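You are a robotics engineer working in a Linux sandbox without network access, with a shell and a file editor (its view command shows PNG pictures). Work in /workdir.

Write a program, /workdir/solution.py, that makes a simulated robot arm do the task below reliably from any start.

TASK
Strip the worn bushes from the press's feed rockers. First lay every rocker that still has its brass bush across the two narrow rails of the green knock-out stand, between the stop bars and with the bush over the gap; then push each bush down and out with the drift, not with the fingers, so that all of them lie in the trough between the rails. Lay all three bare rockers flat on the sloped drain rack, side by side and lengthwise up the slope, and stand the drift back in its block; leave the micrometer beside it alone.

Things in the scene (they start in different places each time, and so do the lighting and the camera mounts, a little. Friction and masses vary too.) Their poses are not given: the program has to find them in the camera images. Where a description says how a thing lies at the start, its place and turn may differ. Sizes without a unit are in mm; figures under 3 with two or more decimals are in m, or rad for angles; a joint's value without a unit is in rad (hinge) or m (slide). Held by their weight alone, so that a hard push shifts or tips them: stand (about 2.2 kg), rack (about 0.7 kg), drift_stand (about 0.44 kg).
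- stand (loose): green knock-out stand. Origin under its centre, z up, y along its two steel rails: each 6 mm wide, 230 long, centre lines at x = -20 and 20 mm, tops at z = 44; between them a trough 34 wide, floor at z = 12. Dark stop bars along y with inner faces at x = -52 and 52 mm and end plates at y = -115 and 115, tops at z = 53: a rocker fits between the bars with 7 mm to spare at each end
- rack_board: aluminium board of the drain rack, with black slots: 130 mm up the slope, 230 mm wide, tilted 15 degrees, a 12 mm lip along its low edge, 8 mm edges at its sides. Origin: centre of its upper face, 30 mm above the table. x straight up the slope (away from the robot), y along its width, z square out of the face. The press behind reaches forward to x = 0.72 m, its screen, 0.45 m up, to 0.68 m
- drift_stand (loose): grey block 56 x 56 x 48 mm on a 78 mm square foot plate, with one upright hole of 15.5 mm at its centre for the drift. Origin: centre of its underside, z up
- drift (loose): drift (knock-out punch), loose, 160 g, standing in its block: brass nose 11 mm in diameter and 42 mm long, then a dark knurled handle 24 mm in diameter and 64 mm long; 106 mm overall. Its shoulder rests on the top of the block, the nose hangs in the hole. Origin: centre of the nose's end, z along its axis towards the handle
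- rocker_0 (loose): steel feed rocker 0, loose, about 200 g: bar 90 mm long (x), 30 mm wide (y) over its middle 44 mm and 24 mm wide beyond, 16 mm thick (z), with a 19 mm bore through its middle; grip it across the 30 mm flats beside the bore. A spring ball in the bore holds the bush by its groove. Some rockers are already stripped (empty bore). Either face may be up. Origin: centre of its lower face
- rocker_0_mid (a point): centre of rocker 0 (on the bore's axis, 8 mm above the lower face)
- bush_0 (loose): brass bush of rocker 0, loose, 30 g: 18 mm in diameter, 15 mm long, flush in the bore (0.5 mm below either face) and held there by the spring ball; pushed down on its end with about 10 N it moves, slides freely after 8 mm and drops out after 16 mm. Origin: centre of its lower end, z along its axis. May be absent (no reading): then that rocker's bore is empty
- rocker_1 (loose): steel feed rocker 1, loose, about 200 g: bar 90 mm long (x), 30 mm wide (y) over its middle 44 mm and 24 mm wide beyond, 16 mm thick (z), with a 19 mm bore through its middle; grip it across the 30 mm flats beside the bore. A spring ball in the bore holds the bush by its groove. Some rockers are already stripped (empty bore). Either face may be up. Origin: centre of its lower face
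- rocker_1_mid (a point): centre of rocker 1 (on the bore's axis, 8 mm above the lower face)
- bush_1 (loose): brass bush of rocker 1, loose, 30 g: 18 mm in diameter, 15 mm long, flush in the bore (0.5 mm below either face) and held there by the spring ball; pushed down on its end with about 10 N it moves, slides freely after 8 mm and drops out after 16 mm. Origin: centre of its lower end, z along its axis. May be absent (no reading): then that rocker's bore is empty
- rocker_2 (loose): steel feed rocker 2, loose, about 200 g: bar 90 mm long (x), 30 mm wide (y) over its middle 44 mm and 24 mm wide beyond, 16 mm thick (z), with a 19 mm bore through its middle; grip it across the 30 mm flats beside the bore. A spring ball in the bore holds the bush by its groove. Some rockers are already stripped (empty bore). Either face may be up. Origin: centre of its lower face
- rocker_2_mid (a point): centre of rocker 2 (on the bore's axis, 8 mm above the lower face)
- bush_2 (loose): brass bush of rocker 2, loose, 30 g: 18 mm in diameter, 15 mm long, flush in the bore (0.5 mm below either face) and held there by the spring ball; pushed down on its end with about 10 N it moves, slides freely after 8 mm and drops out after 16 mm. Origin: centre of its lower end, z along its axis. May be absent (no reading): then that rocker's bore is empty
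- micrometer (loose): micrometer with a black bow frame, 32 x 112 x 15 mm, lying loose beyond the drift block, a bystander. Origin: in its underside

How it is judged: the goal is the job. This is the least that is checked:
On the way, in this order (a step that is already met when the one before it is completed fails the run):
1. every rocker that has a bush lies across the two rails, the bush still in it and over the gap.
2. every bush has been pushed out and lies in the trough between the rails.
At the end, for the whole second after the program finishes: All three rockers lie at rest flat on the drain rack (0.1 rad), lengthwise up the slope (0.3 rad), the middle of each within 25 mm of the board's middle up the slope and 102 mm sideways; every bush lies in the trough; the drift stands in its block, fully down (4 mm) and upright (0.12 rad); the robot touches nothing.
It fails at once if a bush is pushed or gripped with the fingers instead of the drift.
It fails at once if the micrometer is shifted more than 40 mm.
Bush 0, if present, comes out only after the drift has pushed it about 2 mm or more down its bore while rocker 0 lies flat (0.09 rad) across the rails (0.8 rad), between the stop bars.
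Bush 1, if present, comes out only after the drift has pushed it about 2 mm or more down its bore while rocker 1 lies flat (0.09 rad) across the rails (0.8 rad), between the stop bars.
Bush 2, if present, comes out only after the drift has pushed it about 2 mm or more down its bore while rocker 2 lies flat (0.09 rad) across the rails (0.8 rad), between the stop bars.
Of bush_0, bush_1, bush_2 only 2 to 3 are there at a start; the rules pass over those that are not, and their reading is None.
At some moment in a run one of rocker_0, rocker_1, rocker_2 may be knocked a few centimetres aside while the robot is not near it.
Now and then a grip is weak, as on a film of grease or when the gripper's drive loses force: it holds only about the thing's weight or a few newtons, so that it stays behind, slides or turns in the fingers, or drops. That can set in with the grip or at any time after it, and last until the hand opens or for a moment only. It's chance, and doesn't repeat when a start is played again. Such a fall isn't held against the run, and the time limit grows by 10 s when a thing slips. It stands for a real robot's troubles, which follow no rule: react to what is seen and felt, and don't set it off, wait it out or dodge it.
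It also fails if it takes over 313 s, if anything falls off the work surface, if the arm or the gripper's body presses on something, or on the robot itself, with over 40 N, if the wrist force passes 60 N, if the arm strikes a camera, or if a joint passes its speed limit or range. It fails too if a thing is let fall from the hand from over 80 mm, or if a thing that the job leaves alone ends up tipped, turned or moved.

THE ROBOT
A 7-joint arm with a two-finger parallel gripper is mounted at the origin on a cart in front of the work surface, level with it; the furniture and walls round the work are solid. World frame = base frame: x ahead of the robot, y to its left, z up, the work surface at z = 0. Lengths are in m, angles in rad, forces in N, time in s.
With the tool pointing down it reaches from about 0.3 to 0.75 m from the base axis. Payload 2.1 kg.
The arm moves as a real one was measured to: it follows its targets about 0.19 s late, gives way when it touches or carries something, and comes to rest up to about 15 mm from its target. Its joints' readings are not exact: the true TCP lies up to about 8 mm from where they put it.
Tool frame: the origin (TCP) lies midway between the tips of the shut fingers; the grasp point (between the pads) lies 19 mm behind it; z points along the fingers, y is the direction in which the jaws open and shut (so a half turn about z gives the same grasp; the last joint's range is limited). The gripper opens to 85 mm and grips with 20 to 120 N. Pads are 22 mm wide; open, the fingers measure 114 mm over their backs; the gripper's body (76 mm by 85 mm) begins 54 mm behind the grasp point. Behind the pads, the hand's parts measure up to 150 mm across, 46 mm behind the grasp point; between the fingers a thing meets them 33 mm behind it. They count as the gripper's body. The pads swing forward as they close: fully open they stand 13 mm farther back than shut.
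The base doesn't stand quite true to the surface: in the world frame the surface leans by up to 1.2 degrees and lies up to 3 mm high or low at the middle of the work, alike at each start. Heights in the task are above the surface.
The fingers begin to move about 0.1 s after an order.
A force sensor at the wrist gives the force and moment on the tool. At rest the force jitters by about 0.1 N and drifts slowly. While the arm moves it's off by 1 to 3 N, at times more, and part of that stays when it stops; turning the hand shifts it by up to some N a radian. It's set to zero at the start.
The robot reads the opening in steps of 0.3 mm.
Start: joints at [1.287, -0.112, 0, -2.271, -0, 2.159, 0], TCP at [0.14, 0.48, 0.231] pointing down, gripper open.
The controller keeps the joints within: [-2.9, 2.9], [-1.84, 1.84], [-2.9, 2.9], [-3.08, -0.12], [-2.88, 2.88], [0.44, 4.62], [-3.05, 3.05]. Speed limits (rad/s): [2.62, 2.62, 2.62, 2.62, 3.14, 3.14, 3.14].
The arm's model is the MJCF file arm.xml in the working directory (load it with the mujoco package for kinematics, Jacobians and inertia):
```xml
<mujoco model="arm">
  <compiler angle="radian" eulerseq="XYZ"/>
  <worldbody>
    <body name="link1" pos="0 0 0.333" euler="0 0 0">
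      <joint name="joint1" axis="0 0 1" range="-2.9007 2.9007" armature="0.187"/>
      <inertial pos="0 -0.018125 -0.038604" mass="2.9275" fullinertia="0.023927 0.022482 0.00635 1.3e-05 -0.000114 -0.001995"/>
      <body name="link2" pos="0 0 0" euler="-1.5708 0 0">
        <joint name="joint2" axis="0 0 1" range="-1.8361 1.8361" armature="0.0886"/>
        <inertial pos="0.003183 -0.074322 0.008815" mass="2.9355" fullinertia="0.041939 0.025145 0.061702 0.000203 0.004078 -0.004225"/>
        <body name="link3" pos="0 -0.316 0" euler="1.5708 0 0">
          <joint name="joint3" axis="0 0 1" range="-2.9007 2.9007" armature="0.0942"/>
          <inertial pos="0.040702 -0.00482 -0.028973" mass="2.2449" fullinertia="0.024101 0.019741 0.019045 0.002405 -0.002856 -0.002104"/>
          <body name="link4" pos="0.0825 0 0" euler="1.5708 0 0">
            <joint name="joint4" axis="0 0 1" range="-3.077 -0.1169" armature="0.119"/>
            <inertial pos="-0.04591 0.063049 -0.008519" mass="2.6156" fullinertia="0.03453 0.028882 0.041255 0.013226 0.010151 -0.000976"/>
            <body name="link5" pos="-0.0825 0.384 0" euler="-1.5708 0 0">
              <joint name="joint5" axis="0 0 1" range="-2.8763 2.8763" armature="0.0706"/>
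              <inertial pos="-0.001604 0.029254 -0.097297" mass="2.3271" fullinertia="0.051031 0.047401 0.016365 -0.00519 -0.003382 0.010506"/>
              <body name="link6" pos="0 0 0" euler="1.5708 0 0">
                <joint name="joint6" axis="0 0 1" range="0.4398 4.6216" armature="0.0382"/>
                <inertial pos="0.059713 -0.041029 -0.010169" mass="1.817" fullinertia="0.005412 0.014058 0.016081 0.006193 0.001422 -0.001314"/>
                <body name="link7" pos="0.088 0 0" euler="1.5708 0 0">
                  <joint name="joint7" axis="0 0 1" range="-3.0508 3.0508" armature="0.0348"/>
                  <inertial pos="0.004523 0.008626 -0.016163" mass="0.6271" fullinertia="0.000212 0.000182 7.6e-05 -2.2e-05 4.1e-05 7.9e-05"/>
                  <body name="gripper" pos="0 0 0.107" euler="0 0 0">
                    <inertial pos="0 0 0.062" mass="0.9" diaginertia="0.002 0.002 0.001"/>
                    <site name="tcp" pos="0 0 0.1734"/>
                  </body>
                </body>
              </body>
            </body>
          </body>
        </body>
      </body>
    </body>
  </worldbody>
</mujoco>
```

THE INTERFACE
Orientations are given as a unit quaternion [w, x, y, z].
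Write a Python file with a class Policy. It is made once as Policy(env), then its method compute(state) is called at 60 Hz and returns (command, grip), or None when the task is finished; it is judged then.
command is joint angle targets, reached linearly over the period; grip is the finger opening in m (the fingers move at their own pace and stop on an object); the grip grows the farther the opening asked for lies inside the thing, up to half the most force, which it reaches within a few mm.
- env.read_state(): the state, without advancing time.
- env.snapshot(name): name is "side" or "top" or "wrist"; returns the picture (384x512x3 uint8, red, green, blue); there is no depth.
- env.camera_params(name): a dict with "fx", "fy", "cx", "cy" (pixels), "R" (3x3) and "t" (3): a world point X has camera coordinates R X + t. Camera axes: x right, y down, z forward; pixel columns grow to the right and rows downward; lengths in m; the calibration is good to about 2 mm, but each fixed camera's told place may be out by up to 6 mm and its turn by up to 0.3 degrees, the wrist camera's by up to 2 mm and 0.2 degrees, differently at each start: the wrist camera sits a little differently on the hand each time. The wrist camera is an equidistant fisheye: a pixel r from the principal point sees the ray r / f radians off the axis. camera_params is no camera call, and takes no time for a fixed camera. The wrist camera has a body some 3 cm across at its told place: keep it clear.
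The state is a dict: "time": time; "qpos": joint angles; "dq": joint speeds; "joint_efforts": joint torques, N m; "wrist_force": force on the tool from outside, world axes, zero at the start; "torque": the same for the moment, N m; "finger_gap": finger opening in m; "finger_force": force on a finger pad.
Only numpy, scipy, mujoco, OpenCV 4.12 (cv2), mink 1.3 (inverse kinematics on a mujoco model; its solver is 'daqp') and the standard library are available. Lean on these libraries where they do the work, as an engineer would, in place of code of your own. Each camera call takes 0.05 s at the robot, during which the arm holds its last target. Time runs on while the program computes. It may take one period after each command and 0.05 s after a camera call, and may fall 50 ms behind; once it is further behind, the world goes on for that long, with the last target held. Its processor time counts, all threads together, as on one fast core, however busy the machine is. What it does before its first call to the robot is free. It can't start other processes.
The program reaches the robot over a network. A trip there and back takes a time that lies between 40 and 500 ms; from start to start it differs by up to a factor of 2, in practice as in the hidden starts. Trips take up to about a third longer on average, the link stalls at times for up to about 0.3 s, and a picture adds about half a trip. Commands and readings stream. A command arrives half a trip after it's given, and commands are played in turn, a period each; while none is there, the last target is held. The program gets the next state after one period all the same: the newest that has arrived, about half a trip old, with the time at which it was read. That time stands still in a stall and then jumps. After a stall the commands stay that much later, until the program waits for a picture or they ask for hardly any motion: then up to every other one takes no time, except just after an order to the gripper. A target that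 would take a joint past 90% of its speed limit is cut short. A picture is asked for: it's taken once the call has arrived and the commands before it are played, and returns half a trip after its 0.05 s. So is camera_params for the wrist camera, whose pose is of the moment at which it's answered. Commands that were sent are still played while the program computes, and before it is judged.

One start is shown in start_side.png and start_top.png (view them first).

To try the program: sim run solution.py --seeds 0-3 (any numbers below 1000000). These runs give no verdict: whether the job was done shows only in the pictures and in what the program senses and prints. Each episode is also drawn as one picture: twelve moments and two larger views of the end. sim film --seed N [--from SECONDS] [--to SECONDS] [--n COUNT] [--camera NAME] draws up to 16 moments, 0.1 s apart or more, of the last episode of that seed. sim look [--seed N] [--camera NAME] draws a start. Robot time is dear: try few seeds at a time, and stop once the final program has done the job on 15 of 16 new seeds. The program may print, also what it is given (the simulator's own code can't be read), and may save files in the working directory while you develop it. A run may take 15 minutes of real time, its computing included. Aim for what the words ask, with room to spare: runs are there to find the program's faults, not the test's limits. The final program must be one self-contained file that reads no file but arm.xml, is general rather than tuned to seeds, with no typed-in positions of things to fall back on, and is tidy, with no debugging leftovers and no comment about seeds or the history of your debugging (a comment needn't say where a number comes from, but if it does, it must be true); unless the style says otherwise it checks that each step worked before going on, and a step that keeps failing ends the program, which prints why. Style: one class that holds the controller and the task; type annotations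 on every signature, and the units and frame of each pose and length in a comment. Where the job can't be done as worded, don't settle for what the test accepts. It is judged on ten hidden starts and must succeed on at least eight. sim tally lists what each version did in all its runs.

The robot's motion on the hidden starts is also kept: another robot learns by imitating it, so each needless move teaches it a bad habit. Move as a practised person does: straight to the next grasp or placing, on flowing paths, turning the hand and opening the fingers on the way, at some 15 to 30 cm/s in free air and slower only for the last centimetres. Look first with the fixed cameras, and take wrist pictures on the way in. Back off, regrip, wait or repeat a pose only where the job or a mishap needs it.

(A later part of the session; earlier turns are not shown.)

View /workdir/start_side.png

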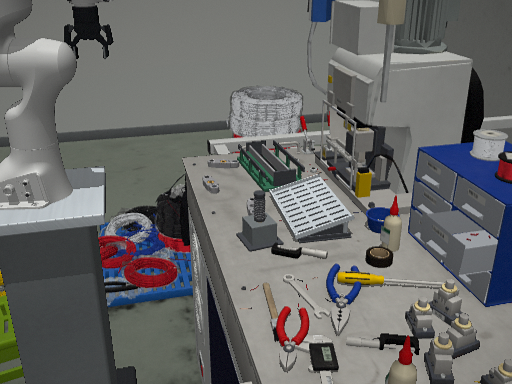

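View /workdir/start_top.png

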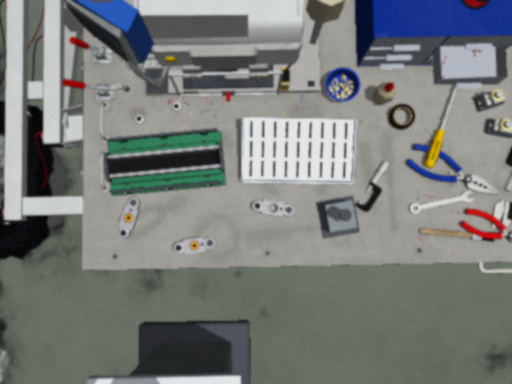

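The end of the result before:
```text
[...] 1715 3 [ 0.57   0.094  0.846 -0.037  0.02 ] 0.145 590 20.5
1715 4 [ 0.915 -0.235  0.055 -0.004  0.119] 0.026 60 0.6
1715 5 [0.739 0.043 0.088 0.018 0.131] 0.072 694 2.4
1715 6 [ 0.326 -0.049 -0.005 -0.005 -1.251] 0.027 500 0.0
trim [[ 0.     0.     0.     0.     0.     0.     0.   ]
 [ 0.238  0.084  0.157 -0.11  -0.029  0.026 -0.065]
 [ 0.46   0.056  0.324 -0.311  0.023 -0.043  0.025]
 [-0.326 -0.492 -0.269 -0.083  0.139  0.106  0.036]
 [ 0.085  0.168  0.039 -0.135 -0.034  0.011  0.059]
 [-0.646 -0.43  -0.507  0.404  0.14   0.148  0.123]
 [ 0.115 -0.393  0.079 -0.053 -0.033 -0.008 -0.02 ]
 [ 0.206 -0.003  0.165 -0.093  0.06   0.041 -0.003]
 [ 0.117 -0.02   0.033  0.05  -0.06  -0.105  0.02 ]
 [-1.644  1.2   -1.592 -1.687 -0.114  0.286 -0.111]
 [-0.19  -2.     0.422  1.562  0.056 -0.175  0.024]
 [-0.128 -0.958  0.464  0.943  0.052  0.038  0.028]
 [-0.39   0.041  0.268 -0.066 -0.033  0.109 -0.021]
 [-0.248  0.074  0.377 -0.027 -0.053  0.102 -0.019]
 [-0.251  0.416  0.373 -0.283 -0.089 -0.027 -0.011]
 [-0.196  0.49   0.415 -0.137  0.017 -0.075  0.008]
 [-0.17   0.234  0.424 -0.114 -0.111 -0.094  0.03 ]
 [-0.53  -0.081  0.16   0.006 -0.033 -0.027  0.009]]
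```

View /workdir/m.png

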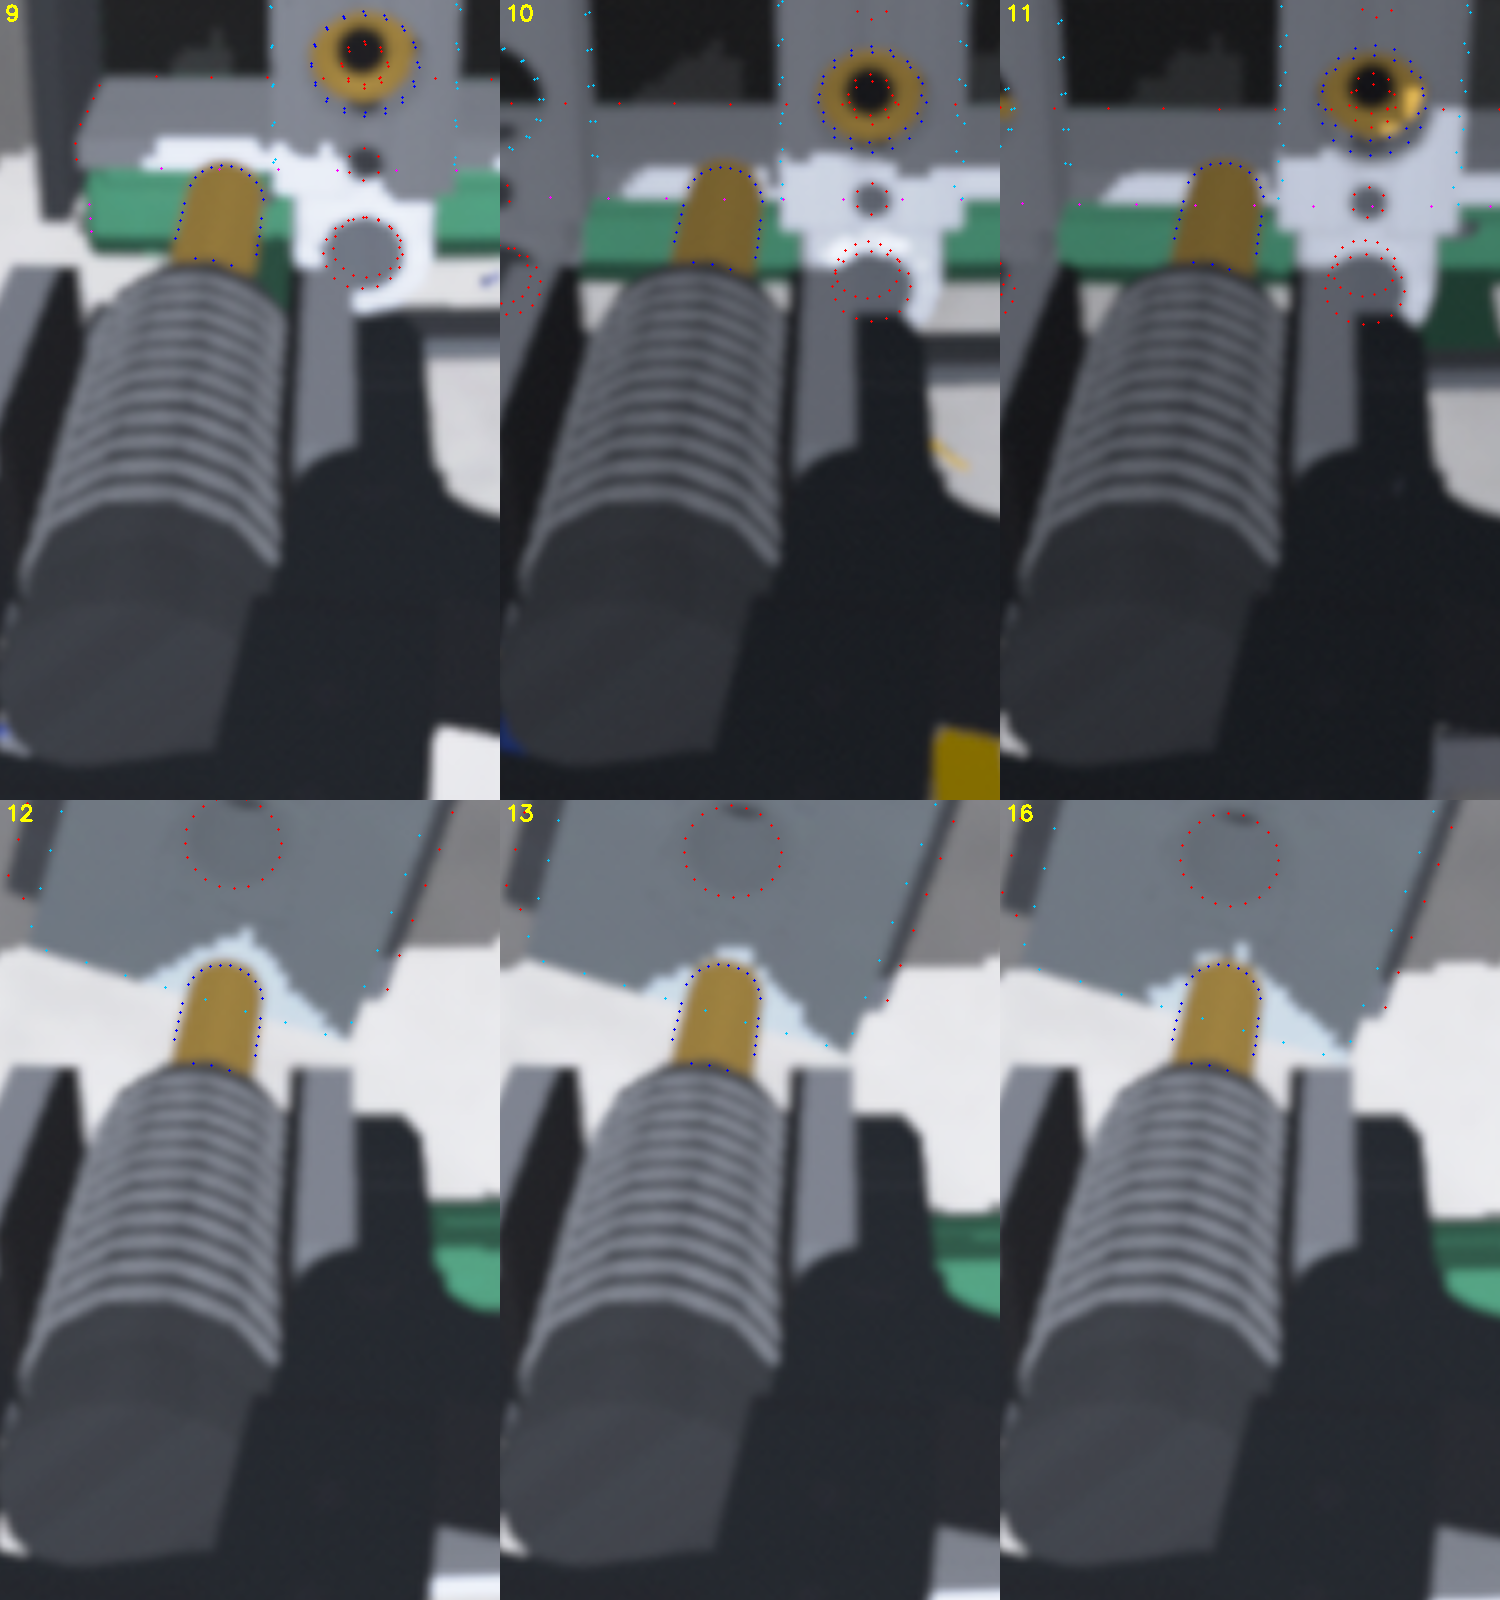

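```bash
cd /workdir; cat > dev/depth.py <<'E'
import sys,pickle; sys.path.insert(0,'dev')
from run import *
np.set_printoptions(suppress=True,precision=1)
D=pickle.load(open(f'data/run{sys.argv[1]}.pkl','rb')); P=Base(None); P.lens=D['lens']; P.mount=D['mount']
for i,p in enumerate(D['P']):
    if p['cam']!='wrist': continue
    P.state=p['st']; v=P.develop(p['im'],'wrist'); v.clear[:]=1; done=[]
    for j,ed,T,m in sorted(D['F'],key=lambda f:-f[3]):
        if j==i and m>.45 and len(ed)==74 and all(np.linalg.norm(T[:3,3]-x)>.02 for x in done):
            done.append(T[:3,3]); T,_=max((P.fit(v,lambda e:P.rocker_discs,T@P.pose(yaw=a),(.01,.01,.01,.003,.003,.05)) for a in (0,np.pi)),key=lambda h:h[1])
            B,m=P.fit(v,lambda e:P.bush_edges[16:],T,(1e-5,1e-5,.01,1e-5,1e-5,1e-5),(6,4,2,2))
            print(i,round(p['st']['time'],1),'at',T[:3,3]*1e3,'in hand',(np.linalg.inv(v.hand)@T)[:3,3]*1e3,'bush dz',round((np.linalg.inv(T)@B)[2,3]*1e3,1),round(m,2))
E
python dev/depth.py 1715; python dev/tr.py 1715 6.7 7.5 2;python dev/tr.py 1715 30.85 31.1 1;  M=2 python dev/pics.py 1715 2,4,6,8 3 130,120,396,320
```

View /workdir/m.png

```text
1 3.0 at [483.8  67.7  12.9] in hand [  0.   -4.2 -67.2] bush dz -0.8 0.9
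2 6.3 at [ 588.3 -220.8  100.6] in hand [-2.  -0.2  4.4] bush dz -3.3 0.67
3 8.8 at [ 447.8 -256.8   13.2] in hand [ -4.5  -0.8 -73.4] bush dz -0.9 0.88
4 12.0 at [ 590.6 -226.    55.8] in hand [ -0.3  65.8 -46.1] bush dz -8.6 0.72
4 12.0 at [ 591.4 -292.   105. ] in hand [ 0.  -0.3  3. ] bush dz -3.1 0.7
5 14.5 at [ 488.1 -101.9   12.7] in hand [ -0.8  -2.  -73.1] bush dz -0.6 0.82
6 17.8 at [ 592.1 -225.6   54. ] in hand [  1.7 132.1 -47. ] bush dz -7.1 0.63
6 17.8 at [ 592.8 -294.2   55.7] in hand [  1.7  63.5 -45.4] bush dz -5.2 0.81
6 17.8 at [ 590.5 -357.8  104.9] in hand [-1.6 -0.2  3.7] bush dz -3.1 0.53
9 27.6 at [ 593.2 -294.3   53.9] in hand [ -0.2  82.7 -92.1] bush dz -5.6 0.81
9 27.6 at [ 592.6 -225.7   52.4] in hand [ -0.3 151.4 -93. ] bush dz -7.4 0.61
9 27.6 at [ 592.3 -357.4   54.3] in hand [ -1.6  19.6 -92.3] bush dz -7.3 0.71
10 30.0 at [ 591.4 -226.9   55.5] in hand [  3.3  88.9 -90.7] bush dz -8.0 0.68
10 30.0 at [ 592.3 -294.9   56.6] in hand [  4.   20.8 -90. ] bush dz -5.2 0.75
11 32.4 at [ 591.  -226.8   56.3] in hand [  4.9  20.7 -91.1] bush dz -9.2 0.84
6.72 [ 589.6 -226.8   67.2] [ 589.3 -222.7   80.2] F [ 1.0 -1.2 -2.3] gap 28.1 ask 20 ff 61.4 br 2.1 cpu 0.0
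6.75 [ 589.6 -226.9   65.5] [ 589.1 -223.2   76.5] F [ 0.4 -1.1 -2.9] gap 28.1 ask 20 ff 61.4 br 2.1 cpu 2.3
6.78 [ 589.6 -226.9   63.9] [ 588.9 -223.7   73.2] F [ 0.1 -1.4 -3.4] gap 28.1 ask 20 ff 61.4 br 2.1 cpu 2.7
6.82 [ 589.6 -226.9   62.5] [ 588.8 -224.0   70.5] F [ 0.4 -1.2 -3.4] gap 28.1 ask 20 ff 61.4 br 2.1 cpu 2.5
6.85 [ 589.7 -226.9   61.5] [ 588.8 -224.2   68.2] F [ 0.9 -1.0 -2.7] gap 28.1 ask 20 ff 61.4 br 2.1 cpu 1.9
6.88 [ 589.7 -226.9   60.8] [ 588.8 -224.4   66.3] F [ 1.0 -0.7 -2.3] gap 28.1 ask 20 ff 61.4 br 2.1 cpu 0.0
6.92 [ 589.7 -226.9   60.4] [ 588.9 -224.5   64.7] F [ 0.4 -0.7 -2.2] gap 28.1 ask 20 ff 61.4 br 2.1 cpu 2.2
6.95 [ 589.7 -226.9   60.2] [ 589.0 -224.6   63.3] F [ 0.6 -0.8 -2.3] gap 28.1 ask 20 ff 61.4 br 2.1 cpu 2.2
6.97 [ 589.7 -226.9   60.2] [ 589.0 -224.7   62.4] F [ 0.6 -0.8 -2.5] gap 28.1 ask 20 ff 61.4 br 2.1 cpu 0.5
7.01 [ 589.7 -226.9   60.2] [ 589.1 -224.8   61.4] F [ 0.6 -1.0 -2.9] gap 28.1 ask 20 ff 61.4 br 2.1 cpu 0.0
7.04 [ 589.7 -226.9   60.2] [ 589.1 -224.9   60.7] F [ 0.6 -1.0 -2.9] gap 28.1 ask 46 ff 61.4 br 1.6 cpu 0.7
7.08 [ 589.7 -226.9   60.2] [ 589.2 -225.1   60.2] F [ 0.8 -0.8 -2.9] gap 28.1 ask 46 ff 61.4 br 0.6 cpu 1.9
7.12 [ 589.7 -226.9   60.2] [ 589.2 -225.2   60.1] F [ 0.5 -0.7 -2.7] gap 28.1 ask 46 ff 61.4 br 0.0 cpu 2.0
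7.14 [ 589.7 -226.9   60.2] [ 589.2 -225.3   60.1] F [ 0.4 -0.7 -2.2] gap 28.1 ask 46 ff 61.4 br 0.0 cpu 1.7
7.18 [ 589.7 -226.9   60.2] [ 589.4 -225.5   60.3] F [ 0.5 -0.7 -2.3] gap 28.1 ask 46 ff 61.4 br 0.0 cpu 1.5
7.22 [ 589.7 -226.9   60.2] [ 589.4 -225.7   60.4] F [ 0.8 -0.7 -2.3] gap 28.1 ask 46 ff 61.4 br 0.0 cpu 0.0
7.25 [ 589.7 -226.9   60.2] [ 589.4 -225.7   60.4] F [ 0.8 -0.7 -2.3] gap 28.9 ask 46 ff 43.0 br 0.0 cpu 0.9
7.28 [ 589.7 -226.9   60.2] [ 589.4 -225.8   60.3] F [ 0.9 -0.7 -0.1] gap 32.9 ask 46 ff 0.0 br 0.0 cpu 4.6
7.32 [ 589.7 -226.9   60.3] [ 589.4 -225.9   60.3] F [ 0.8 -0.8 -0.1] gap 37.9 ask 46 ff 0.0 br 0.0 cpu 0.0
7.35 [ 589.7 -226.9   60.8] [ 589.5 -226.0   60.3] F [ 0.9 -0.7  0.1] gap 42.7 ask 46 ff 0.0 br 0.0 cpu 2.2
7.38 [ 589.7 -226.9   62.2] [ 589.6 -226.0   60.4] F [ 0.8 -0.9 -0.0] gap 45.6 ask 46 ff 0.0 br 0.0 cpu 1.9
7.42 [ 589.6 -226.9   64.5] [ 589.6 -226.1   60.5] F [ 0.7 -0.8 -0.2] gap 45.8 ask 46 ff 0.0 br 0.0 cpu 2.2
7.44 [ 589.2 -226.9   67.9] [ 589.7 -226.1   60.5] F [ 0.7 -0.8 -0.2] gap 46.1 ask 46 ff 0.0 br 0.0 cpu 0.0
7.48 [ 588.4 -227.1   72.0] [ 589.8 -226.1   60.6] F [ 0.9 -0.8 -0.3] gap 46.1 ask 46 ff 0.0 br 0.0 cpu 0.0
30.86 [ 585.0 -294.0  104.0] [ 584.3 -293.6  121.0] F [ 0.4 -0.8 -1.0] gap 22.8 ask 14 ff 58.7 br -5.0 cpu 1.8
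30.88 [ 585.0 -294.0  103.3] [ 584.1 -293.5  119.9] F [ 0.3 -1.2 -0.8] gap 22.8 ask 14 ff 58.7 br -5.0 cpu 0.0
30.89 [ 585.0 -294.0  102.7] [ 583.9 -293.4  118.7] F [ 0.4 -1.1 -0.9] gap 22.8 ask 14 ff 58.7 br -5.0 cpu 0.0
30.91 [ 585.0 -294.0  102.1] [ 583.7 -293.3  117.5] F [ 0.8 -1.0 -0.8] gap 22.8 ask 14 ff 58.7 br -5.0 cpu 2.3
30.92 [ 585.0 -294.0  101.4] [ 583.6 -293.2  116.9] F [ 0.8 -1.0 -1.1] gap 22.8 ask 14 ff 58.7 br -4.5 cpu 0.6
30.93 [ 585.0 -294.0  100.8] [ 583.5 -293.1  116.2] F [ 0.8 -1.0 -0.9] gap 22.8 ask 14 ff 58.7 br -4.0 cpu 0.0
30.94 [ 585.0 -294.0  100.1] [ 583.2 -293.0  114.9] F [ 0.6 -1.1 -0.4] gap 22.8 ask 14 ff 58.7 br -3.5 cpu 0.7
30.98 [ 585.0 -294.0   99.5] [ 582.7 -292.8  112.1] F [ 0.6 -1.0 -0.1] gap 22.8 ask 14 ff 58.8 br -3.0 cpu 0.0
30.98 [ 585.0 -294.0   98.9] [ 582.6 -292.7  111.4] F [ 0.9 -0.9  0.2] gap 22.8 ask 14 ff 58.8 br -2.5 cpu 1.9
31.00 [ 585.0 -294.0   98.4] [ 582.4 -292.6  110.0] F [ 0.9 -1.0  0.0] gap 22.8 ask 14 ff 58.8 br -2.0 cpu 0.0
31.02 [ 585.0 -294.0   97.9] [ 582.1 -292.4  108.0] F [ 1.0 -0.9 -1.5] gap 22.8 ask 14 ff 58.8 br -1.5 cpu 0.0
31.04 [ 585.0 -294.0   97.4] [ 581.9 -292.3  106.5] F [ 0.8 -0.8 -1.7] gap 22.8 ask 14 ff 58.8 br -1.0 cpu 2.0
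31.05 [ 585.0 -294.0   96.9] [ 581.7 -292.3  105.8] F [ 0.8 -0.7 -1.7] gap 22.8 ask 14 ff 58.8 br -0.5 cpu 2.2
31.07 [ 585.0 -294.0   96.6] [ 581.5 -292.1  104.3] F [ 0.5 -0.9 -1.6] gap 22.8 ask 14 ff 58.8 br 0.0 cpu 2.3
31.09 [ 585.0 -294.0   96.2] [ 581.2 -292.0  102.2] F [ 0.9 -0.9 -1.4] gap 22.8 ask 14 ff 58.8 br 0.5 cpu 1.8
31.10 [ 585.0 -294.0   96.0] [ 581.1 -292.0  101.5] F [ 0.9 -0.8 -1.3] gap 22.8 ask 14 ff 58.8 br 1.0 cpu 0.0
```

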